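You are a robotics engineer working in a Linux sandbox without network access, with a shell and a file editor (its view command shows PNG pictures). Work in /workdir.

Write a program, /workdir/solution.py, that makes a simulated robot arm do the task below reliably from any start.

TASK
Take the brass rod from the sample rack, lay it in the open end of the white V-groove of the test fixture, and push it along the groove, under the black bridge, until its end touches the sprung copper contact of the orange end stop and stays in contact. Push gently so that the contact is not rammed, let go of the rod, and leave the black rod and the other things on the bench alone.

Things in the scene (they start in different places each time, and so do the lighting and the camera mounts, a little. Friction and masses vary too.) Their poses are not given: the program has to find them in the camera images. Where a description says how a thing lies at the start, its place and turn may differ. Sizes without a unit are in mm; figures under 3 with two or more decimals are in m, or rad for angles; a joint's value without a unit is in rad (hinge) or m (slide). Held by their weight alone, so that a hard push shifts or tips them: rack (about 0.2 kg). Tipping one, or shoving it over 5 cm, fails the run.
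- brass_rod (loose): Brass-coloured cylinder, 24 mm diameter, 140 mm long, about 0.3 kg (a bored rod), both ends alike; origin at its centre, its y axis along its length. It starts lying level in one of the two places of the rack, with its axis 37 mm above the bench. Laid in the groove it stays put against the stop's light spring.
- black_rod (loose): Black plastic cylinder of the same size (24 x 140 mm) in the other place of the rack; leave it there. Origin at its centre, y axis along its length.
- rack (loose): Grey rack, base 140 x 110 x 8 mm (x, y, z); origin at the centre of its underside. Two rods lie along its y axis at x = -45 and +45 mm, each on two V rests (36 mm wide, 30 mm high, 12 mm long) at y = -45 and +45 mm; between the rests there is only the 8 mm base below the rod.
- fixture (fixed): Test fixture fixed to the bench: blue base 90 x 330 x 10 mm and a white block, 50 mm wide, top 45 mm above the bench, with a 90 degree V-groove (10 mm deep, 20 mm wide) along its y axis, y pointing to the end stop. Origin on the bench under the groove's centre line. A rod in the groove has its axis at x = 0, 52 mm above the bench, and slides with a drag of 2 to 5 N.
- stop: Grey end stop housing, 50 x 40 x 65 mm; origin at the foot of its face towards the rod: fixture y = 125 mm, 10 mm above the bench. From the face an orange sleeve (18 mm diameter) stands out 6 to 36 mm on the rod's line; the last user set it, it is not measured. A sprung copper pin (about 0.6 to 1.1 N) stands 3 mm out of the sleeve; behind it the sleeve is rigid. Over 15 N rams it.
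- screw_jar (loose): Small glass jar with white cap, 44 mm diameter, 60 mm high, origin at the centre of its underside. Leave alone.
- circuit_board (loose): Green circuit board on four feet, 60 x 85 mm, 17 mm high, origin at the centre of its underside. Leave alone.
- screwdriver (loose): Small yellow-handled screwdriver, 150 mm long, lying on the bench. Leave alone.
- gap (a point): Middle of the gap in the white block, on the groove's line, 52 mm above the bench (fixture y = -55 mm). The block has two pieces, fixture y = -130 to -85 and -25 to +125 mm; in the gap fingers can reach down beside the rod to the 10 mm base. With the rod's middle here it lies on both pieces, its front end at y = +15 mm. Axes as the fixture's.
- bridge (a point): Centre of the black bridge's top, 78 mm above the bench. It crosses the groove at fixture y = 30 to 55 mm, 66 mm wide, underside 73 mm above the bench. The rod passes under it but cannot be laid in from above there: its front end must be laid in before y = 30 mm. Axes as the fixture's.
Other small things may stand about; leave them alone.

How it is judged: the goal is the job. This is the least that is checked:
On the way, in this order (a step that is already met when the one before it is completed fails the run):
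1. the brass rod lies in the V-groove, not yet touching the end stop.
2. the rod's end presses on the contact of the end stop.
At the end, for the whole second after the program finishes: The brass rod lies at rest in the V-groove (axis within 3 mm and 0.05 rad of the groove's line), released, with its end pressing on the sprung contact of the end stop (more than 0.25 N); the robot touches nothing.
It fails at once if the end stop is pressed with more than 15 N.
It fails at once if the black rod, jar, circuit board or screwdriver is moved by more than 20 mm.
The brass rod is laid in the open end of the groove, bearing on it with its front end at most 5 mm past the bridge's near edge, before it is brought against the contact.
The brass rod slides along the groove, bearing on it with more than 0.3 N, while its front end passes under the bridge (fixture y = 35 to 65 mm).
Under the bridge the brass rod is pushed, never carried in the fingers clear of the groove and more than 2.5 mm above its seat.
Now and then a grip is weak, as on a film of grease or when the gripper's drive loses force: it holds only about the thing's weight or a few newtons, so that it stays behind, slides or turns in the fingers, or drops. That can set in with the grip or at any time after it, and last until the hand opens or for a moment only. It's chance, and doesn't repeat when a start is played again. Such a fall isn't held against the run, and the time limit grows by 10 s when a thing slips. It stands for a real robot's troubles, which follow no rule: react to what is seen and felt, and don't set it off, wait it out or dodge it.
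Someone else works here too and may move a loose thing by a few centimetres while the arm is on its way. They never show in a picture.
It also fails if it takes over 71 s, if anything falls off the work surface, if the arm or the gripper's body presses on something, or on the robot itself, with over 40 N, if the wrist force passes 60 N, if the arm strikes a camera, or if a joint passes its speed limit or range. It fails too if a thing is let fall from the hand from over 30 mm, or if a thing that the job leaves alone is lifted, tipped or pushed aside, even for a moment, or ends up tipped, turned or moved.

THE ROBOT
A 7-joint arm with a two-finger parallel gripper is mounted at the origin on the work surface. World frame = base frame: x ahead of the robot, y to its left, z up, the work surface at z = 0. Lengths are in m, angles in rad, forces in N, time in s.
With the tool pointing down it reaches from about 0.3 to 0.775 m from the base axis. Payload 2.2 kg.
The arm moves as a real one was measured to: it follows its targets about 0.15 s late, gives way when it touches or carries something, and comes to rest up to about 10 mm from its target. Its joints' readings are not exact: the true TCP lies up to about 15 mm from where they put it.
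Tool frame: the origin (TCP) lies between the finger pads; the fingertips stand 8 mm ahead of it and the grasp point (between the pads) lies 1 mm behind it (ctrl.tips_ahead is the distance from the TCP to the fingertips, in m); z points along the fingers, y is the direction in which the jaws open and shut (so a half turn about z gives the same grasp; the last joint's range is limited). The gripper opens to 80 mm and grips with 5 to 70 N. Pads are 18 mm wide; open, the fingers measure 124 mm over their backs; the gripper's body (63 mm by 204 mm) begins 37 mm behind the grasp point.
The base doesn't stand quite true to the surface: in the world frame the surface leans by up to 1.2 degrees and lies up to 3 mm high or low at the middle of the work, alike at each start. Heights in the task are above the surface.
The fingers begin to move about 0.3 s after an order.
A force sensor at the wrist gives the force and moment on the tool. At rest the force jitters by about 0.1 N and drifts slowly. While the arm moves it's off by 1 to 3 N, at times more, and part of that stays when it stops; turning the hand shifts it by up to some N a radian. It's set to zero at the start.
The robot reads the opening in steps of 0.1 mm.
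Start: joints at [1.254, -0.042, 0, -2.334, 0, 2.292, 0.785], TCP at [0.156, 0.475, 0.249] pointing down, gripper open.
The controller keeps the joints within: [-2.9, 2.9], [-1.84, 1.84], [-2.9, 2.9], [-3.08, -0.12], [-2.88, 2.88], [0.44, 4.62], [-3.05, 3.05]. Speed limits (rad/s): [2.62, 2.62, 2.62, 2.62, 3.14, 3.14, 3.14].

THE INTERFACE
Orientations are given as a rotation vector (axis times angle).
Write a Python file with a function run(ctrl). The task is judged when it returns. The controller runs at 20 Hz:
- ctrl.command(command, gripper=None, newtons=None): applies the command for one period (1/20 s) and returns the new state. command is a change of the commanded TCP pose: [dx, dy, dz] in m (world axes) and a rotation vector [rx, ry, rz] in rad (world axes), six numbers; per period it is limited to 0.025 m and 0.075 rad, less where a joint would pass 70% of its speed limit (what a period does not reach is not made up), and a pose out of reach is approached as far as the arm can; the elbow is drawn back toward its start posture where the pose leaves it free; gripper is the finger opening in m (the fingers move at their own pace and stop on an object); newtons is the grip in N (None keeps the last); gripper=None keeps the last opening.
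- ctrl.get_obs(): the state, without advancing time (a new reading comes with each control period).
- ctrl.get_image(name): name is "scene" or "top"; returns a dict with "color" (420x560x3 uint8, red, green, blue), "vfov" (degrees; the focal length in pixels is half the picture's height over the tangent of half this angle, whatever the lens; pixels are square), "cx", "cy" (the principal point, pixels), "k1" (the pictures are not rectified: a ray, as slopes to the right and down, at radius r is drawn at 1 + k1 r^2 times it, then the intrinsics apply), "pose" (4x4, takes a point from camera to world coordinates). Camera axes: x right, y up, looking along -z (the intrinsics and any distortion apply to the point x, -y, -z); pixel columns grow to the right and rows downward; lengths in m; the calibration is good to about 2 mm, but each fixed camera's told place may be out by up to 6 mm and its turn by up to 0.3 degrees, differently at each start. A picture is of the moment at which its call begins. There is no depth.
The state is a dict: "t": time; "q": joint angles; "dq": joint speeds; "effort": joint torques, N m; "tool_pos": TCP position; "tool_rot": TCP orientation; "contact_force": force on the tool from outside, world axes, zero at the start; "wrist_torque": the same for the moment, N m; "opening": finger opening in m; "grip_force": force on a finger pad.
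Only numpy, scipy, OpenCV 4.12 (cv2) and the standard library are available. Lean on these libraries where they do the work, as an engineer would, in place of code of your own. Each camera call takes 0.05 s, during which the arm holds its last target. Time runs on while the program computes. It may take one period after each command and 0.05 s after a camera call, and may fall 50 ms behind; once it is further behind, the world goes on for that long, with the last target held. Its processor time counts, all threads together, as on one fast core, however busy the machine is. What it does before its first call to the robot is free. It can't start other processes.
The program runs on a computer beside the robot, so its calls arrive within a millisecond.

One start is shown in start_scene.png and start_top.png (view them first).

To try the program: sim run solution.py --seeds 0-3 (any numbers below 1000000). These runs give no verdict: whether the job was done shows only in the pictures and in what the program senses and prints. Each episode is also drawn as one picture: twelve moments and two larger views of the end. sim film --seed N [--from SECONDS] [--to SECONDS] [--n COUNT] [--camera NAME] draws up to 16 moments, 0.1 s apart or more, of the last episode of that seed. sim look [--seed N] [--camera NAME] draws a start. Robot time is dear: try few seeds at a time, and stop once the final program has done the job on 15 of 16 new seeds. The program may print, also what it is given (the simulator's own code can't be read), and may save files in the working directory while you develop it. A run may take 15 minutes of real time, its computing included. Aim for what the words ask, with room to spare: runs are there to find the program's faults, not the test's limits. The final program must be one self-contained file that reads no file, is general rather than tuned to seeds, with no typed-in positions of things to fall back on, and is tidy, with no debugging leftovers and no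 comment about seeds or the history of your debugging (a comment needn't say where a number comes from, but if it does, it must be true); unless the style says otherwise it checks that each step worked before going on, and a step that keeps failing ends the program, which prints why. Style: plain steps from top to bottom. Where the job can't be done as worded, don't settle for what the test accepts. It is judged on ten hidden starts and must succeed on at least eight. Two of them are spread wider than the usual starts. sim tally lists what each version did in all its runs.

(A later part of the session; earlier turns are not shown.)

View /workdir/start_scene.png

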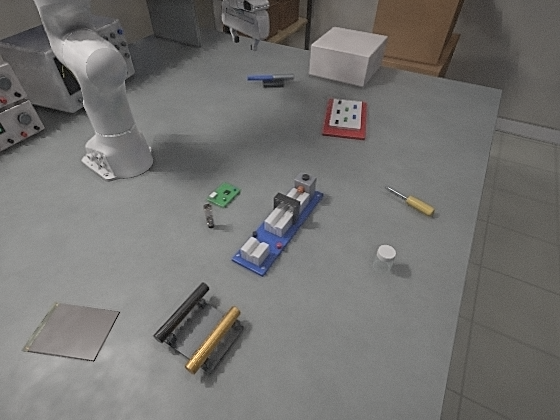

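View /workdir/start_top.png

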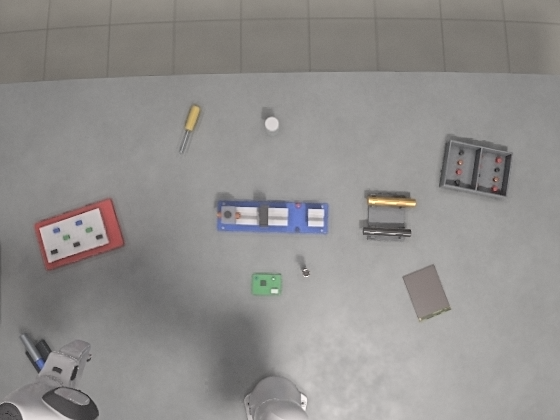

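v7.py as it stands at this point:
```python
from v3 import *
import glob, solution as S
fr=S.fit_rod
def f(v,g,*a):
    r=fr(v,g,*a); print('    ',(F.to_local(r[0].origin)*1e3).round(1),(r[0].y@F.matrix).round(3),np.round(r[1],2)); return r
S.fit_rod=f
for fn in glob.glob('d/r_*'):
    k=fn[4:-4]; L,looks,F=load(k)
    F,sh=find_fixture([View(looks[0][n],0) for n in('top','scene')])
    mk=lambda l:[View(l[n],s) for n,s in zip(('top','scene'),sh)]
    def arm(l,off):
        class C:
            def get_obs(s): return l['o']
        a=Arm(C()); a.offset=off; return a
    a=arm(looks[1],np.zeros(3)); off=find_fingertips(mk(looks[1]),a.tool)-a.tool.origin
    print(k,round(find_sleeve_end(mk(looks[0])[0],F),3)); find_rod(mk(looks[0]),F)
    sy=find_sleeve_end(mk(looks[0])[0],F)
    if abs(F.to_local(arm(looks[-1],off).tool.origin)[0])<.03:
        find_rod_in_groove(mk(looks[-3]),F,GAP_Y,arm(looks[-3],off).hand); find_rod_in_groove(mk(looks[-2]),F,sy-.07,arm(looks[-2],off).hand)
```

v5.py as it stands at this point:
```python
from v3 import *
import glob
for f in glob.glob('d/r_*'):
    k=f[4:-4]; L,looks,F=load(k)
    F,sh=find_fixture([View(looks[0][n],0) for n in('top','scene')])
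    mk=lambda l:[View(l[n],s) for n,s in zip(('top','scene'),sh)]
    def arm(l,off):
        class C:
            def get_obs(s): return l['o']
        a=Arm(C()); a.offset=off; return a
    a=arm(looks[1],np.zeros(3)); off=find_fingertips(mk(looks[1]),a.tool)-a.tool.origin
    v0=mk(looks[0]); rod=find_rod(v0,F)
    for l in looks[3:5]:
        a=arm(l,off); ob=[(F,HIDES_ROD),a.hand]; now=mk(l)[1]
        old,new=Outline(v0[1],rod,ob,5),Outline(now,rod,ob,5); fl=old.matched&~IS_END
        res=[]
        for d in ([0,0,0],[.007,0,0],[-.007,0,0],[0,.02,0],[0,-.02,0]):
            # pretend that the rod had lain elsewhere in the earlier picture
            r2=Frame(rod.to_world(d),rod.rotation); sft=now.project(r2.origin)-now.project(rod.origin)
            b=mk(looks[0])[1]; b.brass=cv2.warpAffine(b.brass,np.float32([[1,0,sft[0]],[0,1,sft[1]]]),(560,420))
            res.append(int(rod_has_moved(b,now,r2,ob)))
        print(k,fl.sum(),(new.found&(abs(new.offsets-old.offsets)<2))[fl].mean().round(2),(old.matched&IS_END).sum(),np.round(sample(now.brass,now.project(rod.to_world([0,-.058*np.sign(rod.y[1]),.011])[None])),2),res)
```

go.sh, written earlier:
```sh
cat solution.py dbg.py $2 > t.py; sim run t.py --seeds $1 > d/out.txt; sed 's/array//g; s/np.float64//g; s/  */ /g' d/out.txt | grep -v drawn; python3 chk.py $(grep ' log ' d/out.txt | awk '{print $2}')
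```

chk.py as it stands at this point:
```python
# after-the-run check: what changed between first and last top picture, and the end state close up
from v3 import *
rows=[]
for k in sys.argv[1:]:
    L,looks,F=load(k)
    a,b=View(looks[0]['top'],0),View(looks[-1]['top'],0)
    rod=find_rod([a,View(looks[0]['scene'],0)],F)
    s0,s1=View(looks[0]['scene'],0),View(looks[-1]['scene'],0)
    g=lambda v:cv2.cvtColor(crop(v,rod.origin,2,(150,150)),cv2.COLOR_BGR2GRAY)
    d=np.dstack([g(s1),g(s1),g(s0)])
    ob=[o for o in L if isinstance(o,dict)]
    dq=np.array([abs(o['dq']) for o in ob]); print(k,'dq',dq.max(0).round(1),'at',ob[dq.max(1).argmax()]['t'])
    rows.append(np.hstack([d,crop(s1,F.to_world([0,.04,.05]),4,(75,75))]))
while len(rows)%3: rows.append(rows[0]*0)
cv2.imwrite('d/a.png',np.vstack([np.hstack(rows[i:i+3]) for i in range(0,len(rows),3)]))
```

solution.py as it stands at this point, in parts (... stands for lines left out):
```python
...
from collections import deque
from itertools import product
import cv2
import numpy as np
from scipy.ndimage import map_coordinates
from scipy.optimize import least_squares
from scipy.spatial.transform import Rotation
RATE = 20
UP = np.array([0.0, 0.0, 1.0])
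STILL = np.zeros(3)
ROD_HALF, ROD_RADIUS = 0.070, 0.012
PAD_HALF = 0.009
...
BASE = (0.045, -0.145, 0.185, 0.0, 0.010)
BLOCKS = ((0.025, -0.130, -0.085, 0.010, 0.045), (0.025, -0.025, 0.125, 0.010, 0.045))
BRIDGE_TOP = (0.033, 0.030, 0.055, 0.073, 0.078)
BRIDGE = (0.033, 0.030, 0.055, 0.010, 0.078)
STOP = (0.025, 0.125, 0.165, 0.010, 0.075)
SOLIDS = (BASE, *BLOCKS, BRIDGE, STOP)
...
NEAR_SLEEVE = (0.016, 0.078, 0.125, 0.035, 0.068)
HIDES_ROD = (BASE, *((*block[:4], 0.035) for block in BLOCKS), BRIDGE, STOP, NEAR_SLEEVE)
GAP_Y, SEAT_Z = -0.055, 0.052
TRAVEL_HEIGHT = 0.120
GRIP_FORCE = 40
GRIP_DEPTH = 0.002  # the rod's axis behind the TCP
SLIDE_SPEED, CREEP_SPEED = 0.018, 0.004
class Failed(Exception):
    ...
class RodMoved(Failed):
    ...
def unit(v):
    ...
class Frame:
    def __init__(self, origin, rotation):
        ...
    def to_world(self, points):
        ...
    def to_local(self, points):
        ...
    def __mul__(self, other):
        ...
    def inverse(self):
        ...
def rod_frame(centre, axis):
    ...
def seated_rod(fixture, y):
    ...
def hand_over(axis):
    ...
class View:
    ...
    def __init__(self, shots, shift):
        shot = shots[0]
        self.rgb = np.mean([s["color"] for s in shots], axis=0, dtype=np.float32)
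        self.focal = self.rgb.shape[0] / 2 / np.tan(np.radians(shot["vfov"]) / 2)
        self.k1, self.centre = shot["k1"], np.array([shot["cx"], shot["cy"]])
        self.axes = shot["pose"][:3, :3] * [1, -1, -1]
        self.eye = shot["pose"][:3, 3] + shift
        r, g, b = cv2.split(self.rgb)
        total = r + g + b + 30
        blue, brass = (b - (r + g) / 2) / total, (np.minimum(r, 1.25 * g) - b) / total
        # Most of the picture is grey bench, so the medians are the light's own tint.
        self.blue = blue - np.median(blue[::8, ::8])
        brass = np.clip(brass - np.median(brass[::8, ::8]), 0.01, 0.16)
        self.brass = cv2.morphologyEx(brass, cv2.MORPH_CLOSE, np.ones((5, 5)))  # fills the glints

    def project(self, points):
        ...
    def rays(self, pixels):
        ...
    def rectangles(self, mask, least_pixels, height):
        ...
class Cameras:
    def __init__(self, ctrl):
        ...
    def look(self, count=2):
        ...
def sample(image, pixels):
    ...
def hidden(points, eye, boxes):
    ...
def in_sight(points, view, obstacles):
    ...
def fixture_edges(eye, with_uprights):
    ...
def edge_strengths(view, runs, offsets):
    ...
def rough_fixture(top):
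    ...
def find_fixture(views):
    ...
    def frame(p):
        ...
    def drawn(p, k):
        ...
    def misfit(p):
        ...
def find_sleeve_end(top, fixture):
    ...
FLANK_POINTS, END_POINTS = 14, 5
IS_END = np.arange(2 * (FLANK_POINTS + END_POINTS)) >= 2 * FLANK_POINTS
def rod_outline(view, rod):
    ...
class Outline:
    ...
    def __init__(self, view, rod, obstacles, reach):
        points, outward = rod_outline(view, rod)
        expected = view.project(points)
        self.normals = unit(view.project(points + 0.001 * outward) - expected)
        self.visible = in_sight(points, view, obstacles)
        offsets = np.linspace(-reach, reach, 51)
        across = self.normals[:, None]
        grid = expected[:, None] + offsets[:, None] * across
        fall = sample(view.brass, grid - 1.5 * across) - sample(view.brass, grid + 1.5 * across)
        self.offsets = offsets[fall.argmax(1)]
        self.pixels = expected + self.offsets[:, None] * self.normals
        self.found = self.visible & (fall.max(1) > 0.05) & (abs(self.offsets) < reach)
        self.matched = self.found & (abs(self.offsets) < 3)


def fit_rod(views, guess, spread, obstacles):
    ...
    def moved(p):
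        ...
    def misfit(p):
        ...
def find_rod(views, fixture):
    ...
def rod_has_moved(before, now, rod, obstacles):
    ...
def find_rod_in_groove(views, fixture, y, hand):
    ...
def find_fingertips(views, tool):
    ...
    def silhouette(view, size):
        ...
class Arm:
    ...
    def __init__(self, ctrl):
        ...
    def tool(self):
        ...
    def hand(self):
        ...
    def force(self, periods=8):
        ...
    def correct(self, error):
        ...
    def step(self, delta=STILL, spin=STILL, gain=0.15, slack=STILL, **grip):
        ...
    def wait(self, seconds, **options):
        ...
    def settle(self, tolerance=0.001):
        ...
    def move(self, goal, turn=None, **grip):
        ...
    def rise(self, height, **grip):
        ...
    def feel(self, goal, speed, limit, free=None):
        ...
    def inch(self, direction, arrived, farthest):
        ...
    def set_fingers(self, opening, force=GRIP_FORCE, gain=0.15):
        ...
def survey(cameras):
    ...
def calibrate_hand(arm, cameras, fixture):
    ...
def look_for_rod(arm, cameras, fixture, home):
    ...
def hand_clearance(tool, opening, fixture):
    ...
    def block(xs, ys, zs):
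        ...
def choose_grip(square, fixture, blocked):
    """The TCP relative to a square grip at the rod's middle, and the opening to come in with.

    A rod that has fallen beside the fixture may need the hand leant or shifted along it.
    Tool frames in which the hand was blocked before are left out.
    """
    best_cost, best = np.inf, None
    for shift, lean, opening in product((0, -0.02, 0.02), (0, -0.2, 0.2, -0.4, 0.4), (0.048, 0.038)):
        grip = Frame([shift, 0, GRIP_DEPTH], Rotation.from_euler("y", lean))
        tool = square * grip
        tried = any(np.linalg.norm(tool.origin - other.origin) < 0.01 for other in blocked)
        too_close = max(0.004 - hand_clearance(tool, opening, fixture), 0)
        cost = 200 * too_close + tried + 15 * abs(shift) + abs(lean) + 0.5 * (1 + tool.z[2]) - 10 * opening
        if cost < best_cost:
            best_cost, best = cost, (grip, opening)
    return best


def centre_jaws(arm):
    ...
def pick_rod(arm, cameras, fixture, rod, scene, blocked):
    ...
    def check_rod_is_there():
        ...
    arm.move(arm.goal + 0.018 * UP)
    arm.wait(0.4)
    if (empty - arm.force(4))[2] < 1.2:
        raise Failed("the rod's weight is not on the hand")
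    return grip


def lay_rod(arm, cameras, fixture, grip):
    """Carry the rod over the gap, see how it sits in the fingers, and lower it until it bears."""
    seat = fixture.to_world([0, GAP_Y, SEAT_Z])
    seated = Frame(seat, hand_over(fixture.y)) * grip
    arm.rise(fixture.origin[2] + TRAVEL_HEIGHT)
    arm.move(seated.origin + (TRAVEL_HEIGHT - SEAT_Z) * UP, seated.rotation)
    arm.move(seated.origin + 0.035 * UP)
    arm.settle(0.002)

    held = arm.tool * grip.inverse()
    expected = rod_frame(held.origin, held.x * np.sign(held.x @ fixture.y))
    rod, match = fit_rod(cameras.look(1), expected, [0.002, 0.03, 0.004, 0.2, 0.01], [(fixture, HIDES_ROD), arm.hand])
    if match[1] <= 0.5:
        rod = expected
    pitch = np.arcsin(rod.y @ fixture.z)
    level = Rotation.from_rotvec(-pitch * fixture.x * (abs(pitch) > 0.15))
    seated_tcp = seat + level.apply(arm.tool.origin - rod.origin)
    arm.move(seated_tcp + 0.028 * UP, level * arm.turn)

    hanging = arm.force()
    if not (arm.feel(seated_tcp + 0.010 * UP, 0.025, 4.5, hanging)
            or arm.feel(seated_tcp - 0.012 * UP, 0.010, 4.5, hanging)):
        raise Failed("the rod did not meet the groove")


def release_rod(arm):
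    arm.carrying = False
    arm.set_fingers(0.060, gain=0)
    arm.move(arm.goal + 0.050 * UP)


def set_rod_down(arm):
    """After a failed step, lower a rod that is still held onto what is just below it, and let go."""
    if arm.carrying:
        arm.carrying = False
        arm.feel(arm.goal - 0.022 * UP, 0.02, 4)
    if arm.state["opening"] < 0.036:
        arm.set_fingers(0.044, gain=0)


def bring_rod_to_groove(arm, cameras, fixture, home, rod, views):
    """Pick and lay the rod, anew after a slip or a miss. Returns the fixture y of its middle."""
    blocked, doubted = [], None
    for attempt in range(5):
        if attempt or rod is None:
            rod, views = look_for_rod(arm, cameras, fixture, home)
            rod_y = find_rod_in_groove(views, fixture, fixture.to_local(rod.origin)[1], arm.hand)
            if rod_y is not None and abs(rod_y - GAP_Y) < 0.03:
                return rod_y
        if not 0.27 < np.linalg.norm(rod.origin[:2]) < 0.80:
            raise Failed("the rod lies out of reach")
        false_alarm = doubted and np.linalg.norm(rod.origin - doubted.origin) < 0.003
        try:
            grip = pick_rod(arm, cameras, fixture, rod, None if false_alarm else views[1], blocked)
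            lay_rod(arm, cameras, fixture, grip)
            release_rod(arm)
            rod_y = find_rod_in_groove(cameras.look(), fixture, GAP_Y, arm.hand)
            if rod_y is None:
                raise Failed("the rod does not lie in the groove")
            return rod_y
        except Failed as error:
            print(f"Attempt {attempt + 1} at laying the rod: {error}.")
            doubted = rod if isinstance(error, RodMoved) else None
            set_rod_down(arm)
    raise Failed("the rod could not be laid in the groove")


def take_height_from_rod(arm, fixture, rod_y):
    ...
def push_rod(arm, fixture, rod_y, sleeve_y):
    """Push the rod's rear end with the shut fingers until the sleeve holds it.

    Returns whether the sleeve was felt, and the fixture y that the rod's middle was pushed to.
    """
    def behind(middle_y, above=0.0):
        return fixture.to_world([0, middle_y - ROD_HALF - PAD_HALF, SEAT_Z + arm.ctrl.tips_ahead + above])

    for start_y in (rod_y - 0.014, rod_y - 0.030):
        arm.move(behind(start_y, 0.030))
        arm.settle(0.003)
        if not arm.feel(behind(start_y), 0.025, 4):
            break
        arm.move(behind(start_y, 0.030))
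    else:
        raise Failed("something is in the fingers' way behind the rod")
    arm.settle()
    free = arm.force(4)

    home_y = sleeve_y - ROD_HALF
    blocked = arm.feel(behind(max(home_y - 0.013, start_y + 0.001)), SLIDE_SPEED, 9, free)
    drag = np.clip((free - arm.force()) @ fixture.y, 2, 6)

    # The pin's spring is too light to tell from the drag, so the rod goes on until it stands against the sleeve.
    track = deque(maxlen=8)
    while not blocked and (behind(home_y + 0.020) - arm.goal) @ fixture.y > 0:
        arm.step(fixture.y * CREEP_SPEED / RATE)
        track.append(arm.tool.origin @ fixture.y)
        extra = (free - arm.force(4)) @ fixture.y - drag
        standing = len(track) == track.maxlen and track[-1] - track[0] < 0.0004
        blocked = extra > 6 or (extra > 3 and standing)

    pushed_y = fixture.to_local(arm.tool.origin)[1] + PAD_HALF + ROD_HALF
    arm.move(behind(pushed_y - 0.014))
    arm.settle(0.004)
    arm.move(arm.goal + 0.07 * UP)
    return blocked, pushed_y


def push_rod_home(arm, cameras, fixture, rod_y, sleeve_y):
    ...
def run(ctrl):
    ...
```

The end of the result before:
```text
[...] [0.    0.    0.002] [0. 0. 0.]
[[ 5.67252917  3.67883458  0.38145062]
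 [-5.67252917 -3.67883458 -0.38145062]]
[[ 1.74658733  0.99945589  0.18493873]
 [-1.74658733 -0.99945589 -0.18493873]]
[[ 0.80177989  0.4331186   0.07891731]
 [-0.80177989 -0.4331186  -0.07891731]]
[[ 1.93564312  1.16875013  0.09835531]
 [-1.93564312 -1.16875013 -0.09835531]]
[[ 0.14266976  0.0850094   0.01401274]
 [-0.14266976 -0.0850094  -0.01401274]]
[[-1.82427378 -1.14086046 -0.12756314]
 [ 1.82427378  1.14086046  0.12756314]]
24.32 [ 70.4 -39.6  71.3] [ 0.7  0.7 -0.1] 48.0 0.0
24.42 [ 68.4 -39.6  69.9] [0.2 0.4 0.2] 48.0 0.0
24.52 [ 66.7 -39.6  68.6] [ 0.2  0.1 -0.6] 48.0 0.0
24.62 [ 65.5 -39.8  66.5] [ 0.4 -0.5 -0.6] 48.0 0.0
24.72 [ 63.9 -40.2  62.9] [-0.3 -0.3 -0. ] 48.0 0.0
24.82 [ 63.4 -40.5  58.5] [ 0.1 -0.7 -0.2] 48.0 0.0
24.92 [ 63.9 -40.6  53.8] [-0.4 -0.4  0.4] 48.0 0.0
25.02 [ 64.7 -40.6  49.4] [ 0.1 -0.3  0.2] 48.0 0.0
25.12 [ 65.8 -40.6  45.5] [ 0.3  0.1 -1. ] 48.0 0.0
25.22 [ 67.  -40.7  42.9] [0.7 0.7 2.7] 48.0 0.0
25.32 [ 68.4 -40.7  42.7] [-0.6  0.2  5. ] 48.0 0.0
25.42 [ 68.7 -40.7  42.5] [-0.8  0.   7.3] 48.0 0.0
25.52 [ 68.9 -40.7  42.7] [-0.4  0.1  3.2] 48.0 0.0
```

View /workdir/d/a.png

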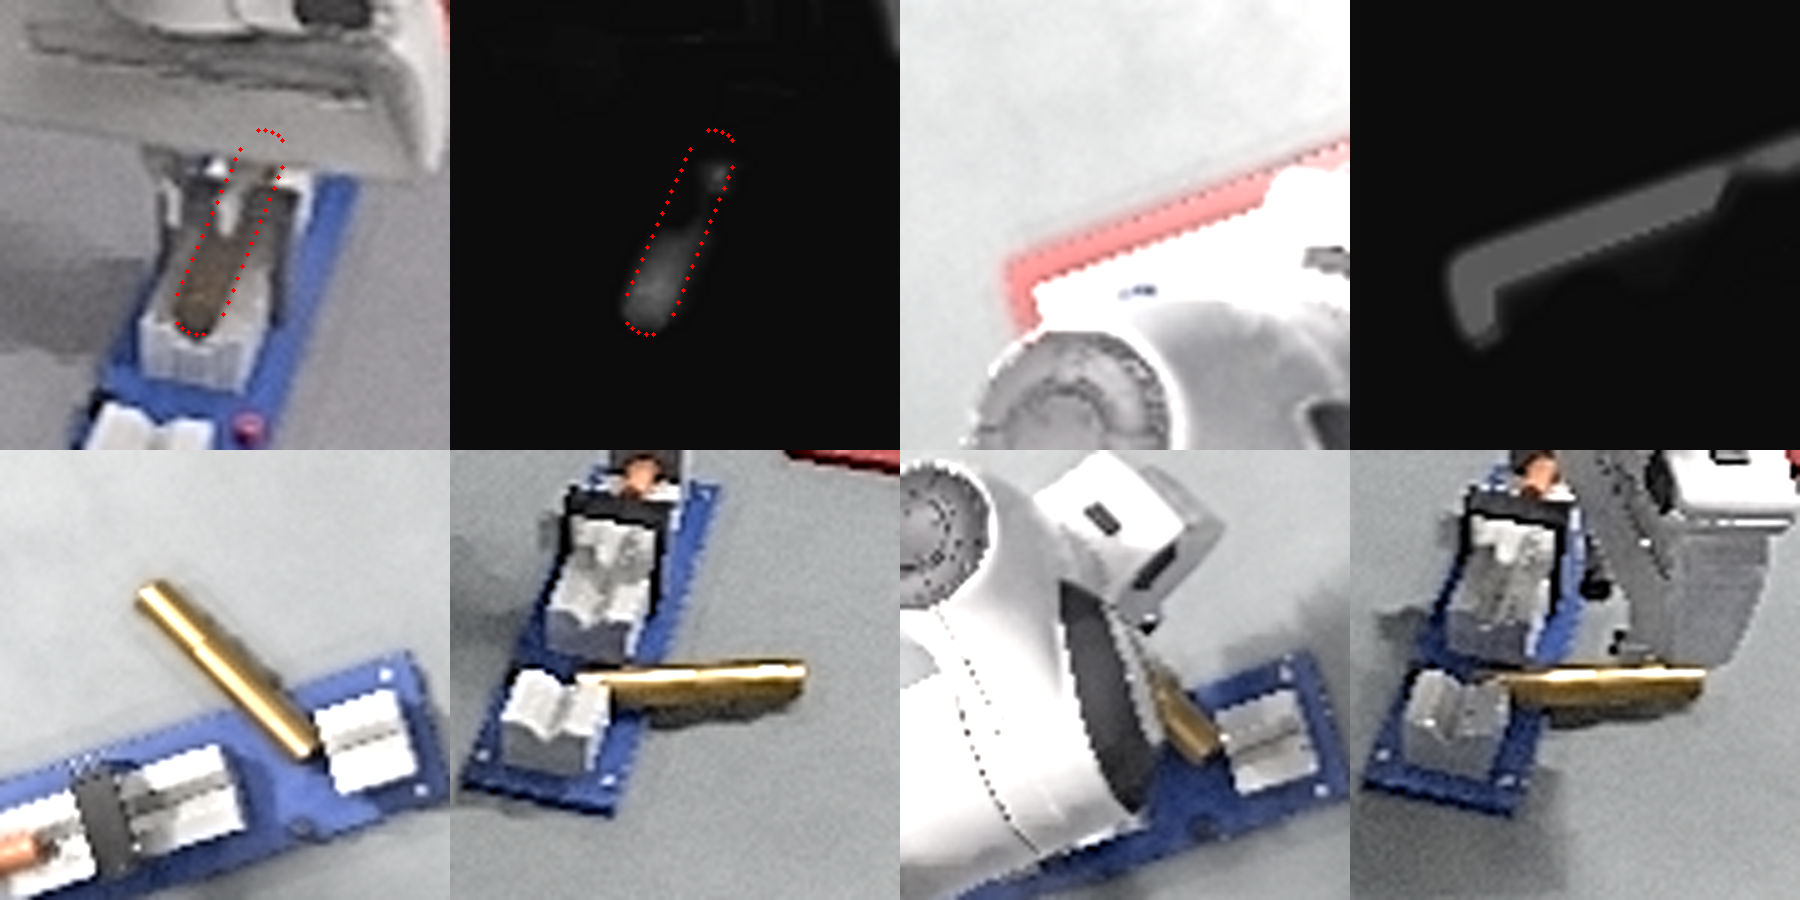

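```bash
cd /workdir; python3 - <<'E'
s=open('solution.py').read()
def rep(a,b):
    global s
    assert s.count(a)==1,(a,s.count(a)); s=s.replace(a,b)
rep("(np.minimum(r, 1.25 * g) - b) / total","np.minimum(r - b, 2.5 * (g - b)) / total")
rep("(fall.max(1) > 0.05)","(fall.max(1) > 0.03)")
rep("arm.move(arm.goal + 0.07 * UP)","arm.move(arm.goal + 0.12 * UP)")
rep("product((0, -0.02, 0.02), (0,","product((0, -0.02, 0.02, -0.045, 0.045), (0,")
rep("""def set_rod_down(arm):""","""def move_rod_clear(arm, fixture):
    \"\"\"Put a rod that could only be gripped near its end down again, further from the fixture.\"\"\"
    side = np.sign(fixture.to_local(arm.goal)[0])
    arm.move(arm.goal + 0.045 * side * fixture.x)
    arm.settle(0.003)
    if not arm.feel(arm.goal - 0.08 * UP, 0.02, 4.5):
        raise Failed("the rod did not meet the bench")
    release_rod(arm)


def set_rod_down(arm):""")
rep("""            lay_rod(arm, cameras, fixture, grip)
""","""            if abs(grip.origin[0]) > 0.03:
                move_rod_clear(arm, fixture)
                continue
            lay_rod(arm, cameras, fixture, grip)
""")
rep("""    for attempt in range(5):
        if attempt or rod is None:""","""    for attempt in range(6):
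        if attempt or rod is None:""")
rep("""        try:
            grip = pick""","""        doubted = None
        try:
            grip = pick""")
rep("""            doubted = rod if isinstance(error, RodMoved) else None
""","""            if isinstance(error, RodMoved):
                doubted = rod
""")
open('solution.py','w').write(s)
E
sed -i "s/rod=find_rod(\[a,View(looks\[0\]\['scene'\],0)\],F)/sh=find_fixture([a,View(looks[0]['scene'],0)])[1]; rod=find_rod([View(looks[0]['top'],sh[0]),View(looks[0]['scene'],sh[1])],F)/" chk.py
python3 v7.py | sed 's/  */ /g' | paste -sd' ' | sed -E 's/ ([0-9]{6}) /\n\1 /g' | cut -c1-230; python3 v5.py 2>/dev/null | awk '$3<0.8 || $6!="[0,"'; sh go.sh 44 drop.py | grep -v -e find_fingertips -e survey | cut -c1-170
```

```text
444375 0.119  [-116.2 -364.6 35.9] [-0.303 0.952 0.038] [0.98 0.98]  [ -1. -55.9 51. ] [-0.004 1. -0.001] [0.95 0.98]  [-0.4 56.3 52. ] [ 0.001 1. -0. ] [0.5 0.92]
477888 0.115  [-131.9 -525.8 38.9] [-0.352 0.936 -0.016] [0.98 0.98]  [ -0.2 -55.1 51.3] [-0. 1. 0.004] [0.89 0.96]  [ 0.1 50.4 52. ] [-0.003 1. 0. ] [0.5 0.9]
455219 0.103  [ -29.4 -263.2 36.4] [-0.295 0.955 -0.033] [0.98 0.98]
472400 0.095  [-176.2 -361.5 39.1] [0.062 0.998 0.013] [0.98 0.98]  [ -0.4 -55.1 51. ] [0.011 1. 0.005] [0.89 0.96]  [-0.3 29.2 52. ] [ 0.004 1. -0. ] [0.5 0.92]
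469973 0.118  [ 23.3 -387. 35. ] [ 0.102 0.995 -0.002] [0.98 0.98]  [ -0.9 -56. 51.6] [0.008 1. 0.003] [0.91 0.97]  [ 0.3 50.2 52. ] [ 0.008 1. -0.001] [0.5 0.93]
471135 0.107  [ 93.2 -453.9 38.6] [-0.424 0.905 0.041] [0.98 0.98]  [ 0.2 -59.7 52.6] [ 0. 1. -0.003] [0.27 0.95]  [ 0.5 40.8 52. ] [-0. 1. -0.] [0.5 0.92]
456222 0.119  [ -39. -345.6 33.1] [-0.217 0.976 -0.021] [0.98 0.98]  [ -1. -56. 51.4] [-0.004 1. 0.004] [0.89 0.96]  [-1.4 53.3 52.1] [ 0.011 1. -0.001] [0.5 0.9]
457257 0.094  [ -28.1 -362.5 35.9] [ 0.015 0.999 -0.032] [0.98 0.98]  [ -0.6 -56.3 52. ] [-0.006 1. 0.001] [0.5 0.95]  [ 0. 30.8 52.1] [ 0.019 1. -0.001] [0.33 0.88]
449964 0.113  [-200.7 -466.5 36.1] [-0.187 0.982 0.014] [0.98 0.98]  [ 0.2 -56.5 51.1] [-0.009 1. 0.005] [0.91 0.96]  [-0.2 56.7 52. ] [ 0.002 1. -0. ] [0.5 0.89]
462970 0.094  [ 129.5 -398.7 35.9] [-0.365 0.93 -0.041] [0.98 0.98]  [ -1.7 -49.2 52.2] [-0.007 1. 0.001] [0.5 0.96]  [-0.3 32.4 52.1] [-0.001 1. 0. ] [0.5 0.93]
482611 0.114  [ 56.6 -386.1 34.3] [-0.189 0.98 -0.055] [0.98 0.98]  [ -0.9 -55.5 51.5] [0.004 1. 0.003] [0.89 0.96]  [-0.4 57.1 52.1] [ 0.002 1. -0. ] [0.5 0.91]
477324 0.112  [ 172.9 -257.3 36.8] [0.003 0.999 0.032] [0.98 0.95]  [ -1.2 -57. 52.2] [-0.004 1. 0. ] [0.5 0.96]  [ 0.1 47. 52. ] [ 0.004 1. -0. ] [0.83 0.89]
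455440 0.115  [-104.4 -354.6 33.6] [0.409 0.912 0.02 ] [0.98 0.98]  [ -1.4 -56.3 51.4] [0.006 1. 0.002] [0.86 0.96]  [ 0.5 52.3 51.9] [-0.007 1. 0.001] [0.5 0.91]
456942 0.109  [ 86.6 -269.3 36.8] [-0.277 0.961 -0.013] [0.98 0.98]  [ -0.7 -54.9 51.4] [0.004 1. 0.001] [0.71 0.96]  [ 0.1 39.1 51.9] [-0.007 1. 0. ] [0.75 0.9 ]
474490 0.09  [ -56. -452.8 31.3] [ 0.529 0.849 -0.01 ] [0.98 0.98]
445503 0.103  [-325.1 -437.7 43. ] [0.178 0.984 0.033] [0.98 0.98]  [ -0.6 -39.8 52. ] [-0.006 1. 0.007] [0.98 0.98]  [-0.1 38.6 52. ] [ 0.001 1. -0. ] [0.5 0.92]
454630 0.097  [-124.9 -488. 38.2] [ 0.751 0.66 -0.018] [0.98 0.98]  [ -0.4 -54.3 52.1] [ 0.012 1. -0.001] [0.89 0.97]  [-0.8 31.7 52. ] [ 0.006 1. -0. ] [0.75 0.9 ]
476306 0.114  [ 89.7 -487.5 38.7] [-0.008 1. -0.021] [0.98 0.98]  [ -0.2 -55.6 51.7] [-0.002 1. 0.002] [0.95 0.97]  [-1.3 52.4 52.2] [ 0.002 1. -0. ] [0.5 0.92]
456372 0.099  [ -23.4 -320.1 37. ] [-0.023 1. -0.022] [0.98 0.98]  [ -0.5 -56.7 52. ] [-0. 1. 0.] [0.5 0.96]  [-0. 30.3 52. ] [ 0.003 1. -0. ] [0.2 0.9]
446565 0.101  [ 104.5 -365.7 32.7] [-0.248 0.968 -0.045] [0.98 0.98]
459008 0.114  [ 59.1 -320.4 35.7] [0.535 0.845 0. ] [0.98 0.98]  [ -0.2 -53.6 51.4] [0.001 1. 0.002] [0.92 0.97]  [ 0.2 50.1 52. ] [ 0.003 1. -0. ] [0.75 0.92]
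461571 0.1  [ 184.1 -333.6 32.7] [0.071 0.997 0.011] [0.98 0.98]  [ -1. -56. 52.2] [-0.011 1. 0.001] [0.5 0.96]  [ 0.1 36.6 51.9] [-0.006 1. 0. ] [0.83 0.89]
479661 0.09  [ -23.4 -329.3 39.8] [0.504 0.864 0.003] [0.98 0.98]  [ -1.6 -55.4 52.2] [ 0.012 1. -0.001] [0.43 0.96]  [ 0.8 25.9 52. ] [-0.008 1. 0. ] [0.12 0.86]
474640 0.101  [-150.8 -219.7 34.8] [-0.672 0.74 -0.017] [0.98 0.98]  [ -0.3 -50.2 52.1] [ 0.004 1. -0. ] [0.86 0.96]  [ 0.6 34.5 52.1] [ 0.018 1. -0. ] [0.38 0.88]
477324 8 0.62 5 [0.16] [0, 1, 1, 1, 0]
479661 4 0.75 5 [0.16] [0, 1, 1, 1, 1]
seed 44: ran (67.48 s, 0.28 s of it while the program computed)
 peaks (forces smoothed over 0.04 s; joint_speed as a share of its limit): {'wrist_N': 22.09, 'joint_speed': 0.45}
 printed:
 0.4 fit_rod (([ 537.8, -255.3, 36.9]), 'd', ([0. , 2. , 2.8]), ([ 0.265, 0.964, -0.024]), ([0.98, 0.98]))
 grip dF [-0. 0.9 0.5] dp [-0.2 0.7 0.3]
 15.8 pick_rod (([ -56.3, -453. , 47.2]), ([ 0. , 0.1, -2.9]), ([-0.059, 0.002, 0.002]), 0.0232, 40.0, (([0. , 0. , 0.002]), ([0., 0., 0.])))
 DROP -0.15 17.425
 18.0 lay_rod FAILED the rod slipped out of the fingers
 Attempt 1 at laying the rod: the rod slipped out of the fingers.
 20.5 fit_rod (([ 64. , -51.5, 19.7]), 'd', ([ -1.4, 1.5, -14.8]), ([ 0.811, 0.574, -0.117]), ([0.98, 0.94]))
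 20.9 fit_rod (([ 64.1, -51.4, 19.9]), 'd', ([ -1.5, 1.6, -14.6]), ([ 0.81 , 0.572, -0.128]), ([0.98, 0.97]))
 20.9 fit_rod (([ 8.5, -14.7, 51.1]), 'd', ([ 8.5, 36.8, -0.9]), ([-0.336, 0.942, -0.008]), ([0.29, 0.19]))
 grip dF [0.3 0.1 0.4] dp [-0. 0.1 -0. ]
 27.5 pick_rod (([113.7, -37.3, 23.7]), ([ 0.4, -0.5, -2.8]), ([ 0.215, -0.318, -0. ]), 0.0232, 39.9, (([0.045, 0. , 0.002]), ([0., 0., 0.])))
 33.0 fit_rod (([ 129.3, -118.6, 11.3]), 'd', ([ -1.1, 2.9, -22.5]), ([ 0.825, 0.565, -0.003]), ([0.98, 0.98]))
 33.4 fit_rod (([ 129.1, -118.7, 11.3]), 'd', ([ -1. , 2.7, -22.6]), ([ 0.825, 0.566, -0.01 ]), ([0.98, 0.98]))
 33.5 fit_rod (([ 0. , -118.7, 52. ]), 'd', ([0., 0., 0.]), ([-0.285, 0.958, -0.014]), ([0.02, 0.02]))
 grip dF [0.1 0.1 0.3] dp [-0. 0.1 -0. ]
 40.1 pick_rod (([ 136.8, -119.7, 21. ]), ([ 0.1, -0.3, -3.1]), ([-0.036, 0.004, 0.002]), 0.0232, 39.9, (([0. , 0. , 0.002]), ([0., 0., 0.])))
 44.3 fit_rod (([ 1.1, -54.5, 88.3]), 'd', ([ 0.1, 0.9, -0.1]), ([-0.29 , 0.955, -0.056]), ([0.91, 0.94]))
 47.0 lay_rod (([ 0.3, -55.8, 47.4]), ([-1.9, -0.1, 2.3]), ([-0.153, 0.371, -0.139]), 0.0232, 39.9, None)
 48.6 fit_rod (([ 0.5, -55.2, 51. ]), 'd', ([ 0.5, -0.2, -1. ]), ([-0.265, 0.964, -0.009]), ([0.91, 0.96]))
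 52.6 take_height_from_rod [-1.6 1.4 -2.6]
 65.9 push_rod (([ 9.6, -72.1, 172.2]), ([-0.1, -1. , 1.5]), ([-0.04 , 0.05 , 0.013]), 0.0004, 0.0, (np.True_, (0.022541278709964994)))
 66.1 fit_rod (([ 0.4, 21.9, 52. ]), 'd', ([ 0.4, -0.6, 0. ]), ([-0.283, 0.959, -0.014]), ([0.5 , 0.96]))
 Done: the rod lies in the groove against the stop.
 log 474490
1 run
474490 dq [0.7 0.7 0.4 0.6 1.4 0.7 1.3] at 6.725
```

```bash
cd /workdir; cat > creep.py <<'E'

_ph=push_rod_home
def push_rod_home(arm,cameras,F,rod_y,sy):
    felt,y=push_rod(arm,F,rod_y,sy); arm.wait(3); print('  stalled at',y)
    b=lambda m,a=0:F.to_world([0,m-.079,.060+a])
    arm.move(b(y-.008,.03)); arm.settle(); arm.feel(b(y-.008),.025,4); arm.settle(); f0=arm.force(); tr=[]
    for i in range(160):
        arm.step(F.y*.003/20); f=(f0-arm.force(2))@F.y
        if arm.state['grip_force']>0: tr.append((round((F.to_local(arm.tool.origin)[1]+.079)*1e3,1),round(f,1)))
        if f>5: break
    print('  ',[tuple(map(float,t)) for t in tr[::2]]); arm.move(b(y-.015)); arm.move(b(y-.015,.08))
E
sh go.sh 0 creep.py | tail -8; awk 'length>120' solution.py; sed -n '/^# -* the arm/,$p' solution.py
```

```text
 40.1 take_height_from_rod [-3.8 2. 3.7]
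 54.2 push_rod (([ 8.9, -64.2, 172.7]), ([ 0.1, -0.2, 1.4]), ([-0.021, 0.033, -0.002]), 0.0004, 0.0, (np.True_, (0.02633211451012507)))
 stalled at 0.02633211451012507
 [(25.9, 0.2), (26.0, 0.8), (26.1, 0.8), (26.1, 1.3), (26.1, 1.8), (26.1, 2.4), (26.2, 3.0), (26.2, 3.5), (26.2, 4.2), (26.3, 5.0)]
 Done: the rod lies in the groove against the stop.
 log 462970
1 run
462970 dq [0.8 0.6 0.5 0.5 1.8 0.6 1.7] at 6.675
# ---------------------------------------------------------------- the arm

class Arm:
    """Moves the TCP along a reference, with integral action against the arm's friction and sag."""

    def __init__(self, ctrl):
        self.ctrl = ctrl
        self.state = ctrl.get_obs()
        self.offset = np.zeros(3)
        self.goal, self.turn = self.tool.origin, self.tool.rotation
        self.references = deque([(self.goal, self.turn)] * 4, maxlen=4)
        self.forces = deque([self.state["contact_force"]], maxlen=8)
        self.carrying = False

    @property
    def tool(self):
        return Frame(self.state["tool_pos"] + self.offset, Rotation.from_rotvec(self.state["tool_rot"]))

    @property
    def hand(self):
        """Fingers, gripper body and wrist as an obstacle to the cameras' sight."""
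        inner = self.state["opening"] / 2
        outer = inner + 0.026
        return self.tool, ((0.016, inner - 0.003, outer, -0.04, 0.013), (0.016, -outer, 0.003 - inner, -0.04, 0.013),
                           (0.036, -0.108, 0.108, -0.13, -0.033), (0.062, -0.11, 0.11, -0.33, -0.10))

    def force(self, periods=8):
        return np.mean(list(self.forces)[-periods:], axis=0)

    def correct(self, error):
        """The TCP is this far from where it was thought to be."""
        self.offset = self.offset + error
        self.goal = self.goal + error
        self.references = deque([(goal + error, turn) for goal, turn in self.references], maxlen=4)

    def step(self, delta=STILL, spin=STILL, gain=0.15, slack=STILL, **grip):
        """One period. Along the slack direction the arm's lag is left uncorrected."""
        due, due_turn = self.references[0]
        tool = self.tool
        lag = due - tool.origin
        lag = np.clip(lag - (lag @ slack) * slack, -0.005, 0.005)
        twist = np.clip((due_turn * tool.rotation.inv()).as_rotvec(), -0.03, 0.03)
        self.state = self.ctrl.command([*(delta + gain * lag), *(spin + gain * twist)], **grip)
        self.goal, self.turn = self.goal + delta, Rotation.from_rotvec(spin) * self.turn
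        self.references.append((self.goal, self.turn))
        self.forces.append(self.state["contact_force"])
        if self.carrying and self.state["opening"] < 1.5 * ROD_RADIUS:
            self.carrying = False
            raise Failed("the rod slipped out of the fingers")

    def wait(self, seconds, **options):
        for _ in range(round(seconds * RATE)):
            self.step(**options)

    def settle(self, tolerance=0.001):
        self.wait(0.2)
        for _ in range(RATE):
            if np.linalg.norm(self.goal - self.tool.origin) < tolerance:
                break
            self.step()

    def move(self, goal, turn=None, **grip):
        """A smooth straight move through free space."""
        delta = goal - self.goal
        spin = STILL if turn is None else (turn * self.turn.inv()).as_rotvec()
        distance = np.linalg.norm(delta)
        seconds = max(distance / 0.25, np.linalg.norm(spin) / 0.55, np.sqrt(5 * distance), 0.2)
        for share in np.diff(-np.cos(np.linspace(0, np.pi, round(seconds * RATE) + 1)) / 2):
            self.step(delta * share, spin * share, gain=0.15 if distance < 0.06 else 0, **grip)

    def rise(self, height, **grip):
        if self.goal[2] < height:
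            self.move(np.array([*self.goal[:2], height]), **grip)

    def feel(self, goal, speed, limit, free=None):
        """Go slowly toward the goal. True if a force of over the limit, beyond the free one, stops it."""
        free = self.force() if free is None else free
        delta = goal - self.goal
        count = int(np.linalg.norm(delta) / speed * RATE) + 1
        for _ in range(count):
            self.step(delta / count)
            if (free - self.force(2)) @ unit(delta) > limit:
                return True
        return False

    def inch(self, direction, arrived, farthest):
        """Go at a slow, even pace until arrived() or the farthest distance, and stay there."""
        start = self.tool.origin
        for _ in range(4 * RATE):
            if arrived() or (self.tool.origin - start) @ direction > farthest:
                break
            self.step(direction * 0.009 / RATE, slack=direction)
        self.goal = self.tool.origin
        self.references.extend([(self.goal, self.turn)] * 4)
        return arrived()

    def set_fingers(self, opening, force=GRIP_FORCE, gain=0.15):
        """Order an opening and wait until the fingers have stopped."""
        self.wait(0.45, gain=gain, gripper=opening, newtons=force)
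        for _ in range(2 * RATE):
            before = self.state["opening"]
            self.step(gain=gain)
            if abs(self.state["opening"] - before) < 0.0002:
                break


# ---------------------------------------------------------------- the steps

def survey(cameras):
    """Find the fixture, the sleeve and the rod while the arm is out of the way."""
    for _ in range(3):
        views = cameras.look(3)
        try:
            fixture, shifts = find_fixture(views)
            for view, shift in zip(views, shifts):
                view.eye = view.eye + shift
            sleeve_y = find_sleeve_end(views[0], fixture)
            cameras.shifts = shifts
            return fixture, sleeve_y, find_rod(views, fixture), views
        except Failed as error:
            reason = error
    raise reason


def calibrate_hand(arm, cameras, fixture):
    """Show the shut fingers to both cameras, near the groove's open end, until two sightings agree."""
    spot = fixture.to_world([0, -0.20, 0]) + 0.16 * UP
    errors = []
    for aside in ([0, 0, 0], [0, -0.04, 0], [-0.04, -0.04, 0], [-0.04, 0, 0.02], [0.03, -0.07, 0.02]):
        arm.move(spot + aside, Rotation.from_euler("xz", [-0.85, 0.35]) * hand_over(np.array([0, 1.0, 0])), gripper=0)
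        arm.settle(0.002)
        arm.wait(0.2, gain=0)
        tips = find_fingertips(cameras.look(), arm.tool)
        if tips is not None:
            error = tips - arm.tool.origin
            agreeing = [other for other in errors if np.linalg.norm(other - error) < 0.004]
            if agreeing:
                arm.correct(np.mean([error, *agreeing], axis=0))
                return
            errors.append(error)
    raise Failed("the fingertips could not be found in the pictures")


def look_for_rod(arm, cameras, fixture, home):
    """Take the arm out of the cameras' way and find the rod, once it lies still."""
    aside = np.array([arm.goal[0], arm.goal[1] + 0.27, home.origin[2]])
    reach = np.linalg.norm(aside[:2])
    aside[:2] *= np.clip(reach, 0.40, 0.62) / reach
    arm.rise(fixture.origin[2] + TRAVEL_HEIGHT)
    for place in (aside, home.origin):
        arm.move(place, home.rotation)
        last = None
        for count in range(15):
            views = cameras.look(1)
            rod = find_rod(views, fixture)
            if rod and last and np.linalg.norm(rod.origin - last.origin) < 0.002:
                return rod, views
            if count and not rod and not last:
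                break
            last = rod
            arm.wait(0.3)
    raise Failed("the brass rod is not to be seen lying still")


def hand_clearance(tool, opening, fixture):
    """How far the open fingers and the gripper's body stay from the fixture's tall parts and the bench."""
    def block(xs, ys, zs):
        return tool.to_world(np.stack(np.meshgrid(xs, ys, zs), -1).reshape(-1, 3))

    sides = opening / 2 + np.array([0, 0.014])
    fingers = block([-0.009, 0, 0.009], [*sides, *-sides], [0.008, -0.005, -0.02])
    body = block(np.linspace(-0.036, 0.036, 5), np.linspace(-0.106, 0.106, 17), [-0.034, -0.06, -0.09])
    points = fixture.to_local(np.vstack([fingers, body]))
    gaps = [points[len(fingers):, 2].min() - BASE[4]]
    for w, y0, y1, z0, z1 in (*BLOCKS, BRIDGE, STOP):
        gaps.append(np.maximum([-w, y0, z0] - points, points - [w, y1, z1]).max(1).min())
    return min(gaps)


def choose_grip(square, fixture, blocked):
    """The TCP relative to a square grip at the rod's middle, and the opening to come in with.

    A rod that has fallen beside the fixture may need the hand leant or shifted along it.
    Tool frames in which the hand was blocked before are left out.
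    """
    best_cost, best = np.inf, None
    for shift, lean, opening in product((0, -0.02, 0.02, -0.045, 0.045), (0, -0.2, 0.2, -0.4, 0.4), (0.048, 0.038)):
        grip = Frame([shift, 0, GRIP_DEPTH], Rotation.from_euler("y", lean))
        tool = square * grip
        tried = any(np.linalg.norm(tool.origin - other.origin) < 0.01 for other in blocked)
        too_close = max(0.004 - hand_clearance(tool, opening, fixture), 0)
        cost = 200 * too_close + tried + 15 * abs(shift) + abs(lean) + 0.5 * (1 + tool.z[2]) - 10 * opening
        if cost < best_cost:
            best_cost, best = cost, (grip, opening)
    return best


def centre_jaws(arm):
    """Touch the rod lightly with one pad and step back, so that closing does not drag the rack."""
    arm.set_fingers(0.035)
    start, across = arm.goal, arm.tool.y * np.sign(arm.tool.y @ arm.goal)
    if arm.inch(across, lambda: arm.state["grip_force"] > 0.1, 0.012):
        start = arm.tool.origin - (arm.state["opening"] / 2 - ROD_RADIUS) * across
    coasting = 0.0017
    arm.inch(-across, lambda: (arm.tool.origin - start) @ across < coasting, 0.015)


def pick_rod(arm, cameras, fixture, rod, scene, blocked):
    """Grip the rod and check that it comes along. Returns the grip.

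    On the way down the rod is compared with the earlier scene view, if one is given.
    """
    def check_rod_is_there():
        if scene and rod_has_moved(scene, cameras.look(1)[1], rod, [(fixture, HIDES_ROD), arm.hand]):
            raise RodMoved("the rod has been moved")

    level = abs(rod.y[2]) < 0.12  # within the error of the fit
    square = Frame(rod.origin, hand_over(unit(rod.y * [1, 1, 0]) if level else rod.y))
    grip, opening = choose_grip(square, fixture, blocked)
    grasp = square * grip

    above = grasp.origin - 0.05 * grasp.z
    arm.move(np.array([*above[:2], max(above[2], fixture.origin[2] + TRAVEL_HEIGHT)]), grasp.rotation,
             gripper=opening)
    arm.move(above)
    arm.settle(0.002)
    check_rod_is_there()
    if arm.feel(grasp.origin, 0.03, 4):
        short = (grasp.origin - arm.tool.origin) @ grasp.z
        arm.move(arm.tool.origin - 0.001 * grasp.z)
        if short > 0.009:
            blocked.append(grasp)
            raise Failed("something is in the hand's way")
    arm.settle(0.0015)
    check_rod_is_there()
    if level and rod.origin[2] - fixture.origin[2] > 0.025:  # on the bench it would roll from a touch
        centre_jaws(arm)
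    arm.wait(0.2, gain=0)
    empty = arm.force(3)

    arm.set_fingers(0, gain=0)
    if abs(arm.state["opening"] - 2 * ROD_RADIUS) > 0.004:
        blocked.append(grasp)
        raise Failed("the fingers did not close on the rod")
    arm.carrying = True
    arm.move(arm.goal + 0.018 * UP)
    arm.wait(0.4)
    if (empty - arm.force(4))[2] < 1.2:
        raise Failed("the rod's weight is not on the hand")
    return grip


def lay_rod(arm, cameras, fixture, grip):
    """Carry the rod over the gap, see how it sits in the fingers, and lower it until it bears."""
    seat = fixture.to_world([0, GAP_Y, SEAT_Z])
    seated = Frame(seat, hand_over(fixture.y)) * grip
    arm.rise(fixture.origin[2] + TRAVEL_HEIGHT)
    arm.move(seated.origin + (TRAVEL_HEIGHT - SEAT_Z) * UP, seated.rotation)
    arm.move(seated.origin + 0.035 * UP)
    arm.settle(0.002)

    held = arm.tool * grip.inverse()
    expected = rod_frame(held.origin, held.x * np.sign(held.x @ fixture.y))
    rod, match = fit_rod(cameras.look(1), expected, [0.002, 0.03, 0.004, 0.2, 0.01], [(fixture, HIDES_ROD), arm.hand])
    if match[1] <= 0.5:
        rod = expected
    pitch = np.arcsin(rod.y @ fixture.z)
    level = Rotation.from_rotvec(-pitch * fixture.x * (abs(pitch) > 0.15))
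    seated_tcp = seat + level.apply(arm.tool.origin - rod.origin)
    arm.move(seated_tcp + 0.028 * UP, level * arm.turn)

    hanging = arm.force()
    if not (arm.feel(seated_tcp + 0.010 * UP, 0.025, 4.5, hanging)
            or arm.feel(seated_tcp - 0.012 * UP, 0.010, 4.5, hanging)):
        raise Failed("the rod did not meet the groove")


def release_rod(arm):
    arm.carrying = False
    arm.set_fingers(0.060, gain=0)
    arm.move(arm.goal + 0.050 * UP)


def move_rod_clear(arm, fixture):
    """Put a rod that could only be gripped near its end down again, further from the fixture."""
    side = np.sign(fixture.to_local(arm.goal)[0])
    arm.move(arm.goal + 0.045 * side * fixture.x)
    arm.settle(0.003)
    if not arm.feel(arm.goal - 0.08 * UP, 0.02, 4.5):
        raise Failed("the rod did not meet the bench")
    release_rod(arm)


def set_rod_down(arm):
    """After a failed step, lower a rod that is still held onto what is just below it, and let go."""
    if arm.carrying:
        arm.carrying = False
        arm.feel(arm.goal - 0.022 * UP, 0.02, 4)
    if arm.state["opening"] < 0.036:
        arm.set_fingers(0.044, gain=0)


def bring_rod_to_groove(arm, cameras, fixture, home, rod, views):
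    """Pick and lay the rod, anew after a slip or a miss. Returns the fixture y of its middle."""
    blocked, doubted = [], None
    for attempt in range(6):
        if attempt or rod is None:
            rod, views = look_for_rod(arm, cameras, fixture, home)
            rod_y = find_rod_in_groove(views, fixture, fixture.to_local(rod.origin)[1], arm.hand)
            if rod_y is not None and abs(rod_y - GAP_Y) < 0.03:
                return rod_y
        if not 0.27 < np.linalg.norm(rod.origin[:2]) < 0.80:
            raise Failed("the rod lies out of reach")
        false_alarm = doubted and np.linalg.norm(rod.origin - doubted.origin) < 0.003
        doubted = None
        try:
            grip = pick_rod(arm, cameras, fixture, rod, None if false_alarm else views[1], blocked)
            if abs(grip.origin[0]) > 0.03:
                move_rod_clear(arm, fixture)
                continue
            lay_rod(arm, cameras, fixture, grip)
            release_rod(arm)
            rod_y = find_rod_in_groove(cameras.look(), fixture, GAP_Y, arm.hand)
            if rod_y is None:
                raise Failed("the rod does not lie in the groove")
            return rod_y
        except Failed as error:
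            print(f"Attempt {attempt + 1} at laying the rod: {error}.")
            if isinstance(error, RodMoved):
                doubted = rod
            set_rod_down(arm)
    raise Failed("the rod could not be laid in the groove")


def take_height_from_rod(arm, fixture, rod_y):
    """Touch the top of the rod with the shut fingers, for their exact height over the groove."""
    top = fixture.to_world([0, rod_y - 0.035, SEAT_Z + ROD_RADIUS + arm.ctrl.tips_ahead])
    if np.linalg.norm((top - arm.goal)[:2]) > 0.07:
        arm.move(top + 0.06 * UP, hand_over(fixture.y), gripper=0)
    arm.move(top + 0.022 * UP, hand_over(fixture.y), gripper=0)
    arm.set_fingers(0)
    if not arm.feel(top - 0.010 * UP, 0.014, 2.5):
        raise Failed("the fingers did not find the top of the rod")
    arm.correct((top - arm.tool.origin)[2] * UP)
    arm.move(top + 0.018 * UP)
    arm.settle(0.004)


def push_rod(arm, fixture, rod_y, sleeve_y):
    """Push the rod's rear end with the shut fingers until the sleeve holds it.

    Returns whether the sleeve was felt, and the fixture y that the rod's middle was pushed to.
    """
    def behind(middle_y, above=0.0):
        return fixture.to_world([0, middle_y - ROD_HALF - PAD_HALF, SEAT_Z + arm.ctrl.tips_ahead + above])

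    for start_y in (rod_y - 0.014, rod_y - 0.030):
        arm.move(behind(start_y, 0.030))
        arm.settle(0.003)
        if not arm.feel(behind(start_y), 0.025, 4):
            break
        arm.move(behind(start_y, 0.030))
    else:
        raise Failed("something is in the fingers' way behind the rod")
    arm.settle()
    free = arm.force(4)

    home_y = sleeve_y - ROD_HALF
    blocked = arm.feel(behind(max(home_y - 0.013, start_y + 0.001)), SLIDE_SPEED, 9, free)
    drag = np.clip((free - arm.force()) @ fixture.y, 2, 6)

    # The pin's spring is too light to tell from the drag, so the rod goes on until it stands against the sleeve.
    track = deque(maxlen=8)
    while not blocked and (behind(home_y + 0.020) - arm.goal) @ fixture.y > 0:
        arm.step(fixture.y * CREEP_SPEED / RATE)
        track.append(arm.tool.origin @ fixture.y)
        extra = (free - arm.force(4)) @ fixture.y - drag
        standing = len(track) == track.maxlen and track[-1] - track[0] < 0.0004
        blocked = extra > 6 or (extra > 3 and standing)

    pushed_y = fixture.to_local(arm.tool.origin)[1] + PAD_HALF + ROD_HALF
    arm.move(behind(pushed_y - 0.014))
    arm.settle(0.004)
    arm.move(arm.goal + 0.12 * UP)
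    return blocked, pushed_y


def push_rod_home(arm, cameras, fixture, rod_y, sleeve_y):
    """Push until the stop has been felt and the rod is seen at the sleeve."""
    for _ in range(3):
        felt, pushed_y = push_rod(arm, fixture, rod_y, sleeve_y)
        seen_y = find_rod_in_groove(cameras.look(), fixture, pushed_y, arm.hand)
        if seen_y is None:
            raise Failed("after the push the rod is not seen in the groove")
        rod_y = min(seen_y, pushed_y)
        if felt and rod_y + ROD_HALF > sleeve_y - 0.008:
            return
        print("The rod is not at the stop yet.")
    raise Failed("the rod does not reach the stop")


def run(ctrl):
    arm, cameras = Arm(ctrl), Cameras(ctrl)
    home = arm.tool
    try:
        fixture, sleeve_y, rod, views = survey(cameras)
        calibrate_hand(arm, cameras, fixture)
        rod_y = bring_rod_to_groove(arm, cameras, fixture, home, rod, views)
        take_height_from_rod(arm, fixture, rod_y)
        push_rod_home(arm, cameras, fixture, rod_y, sleeve_y)
        print("Done: the rod lies in the groove against the stop.")
    except Failed as error:
        print(f"Stopped: {error}.")
```

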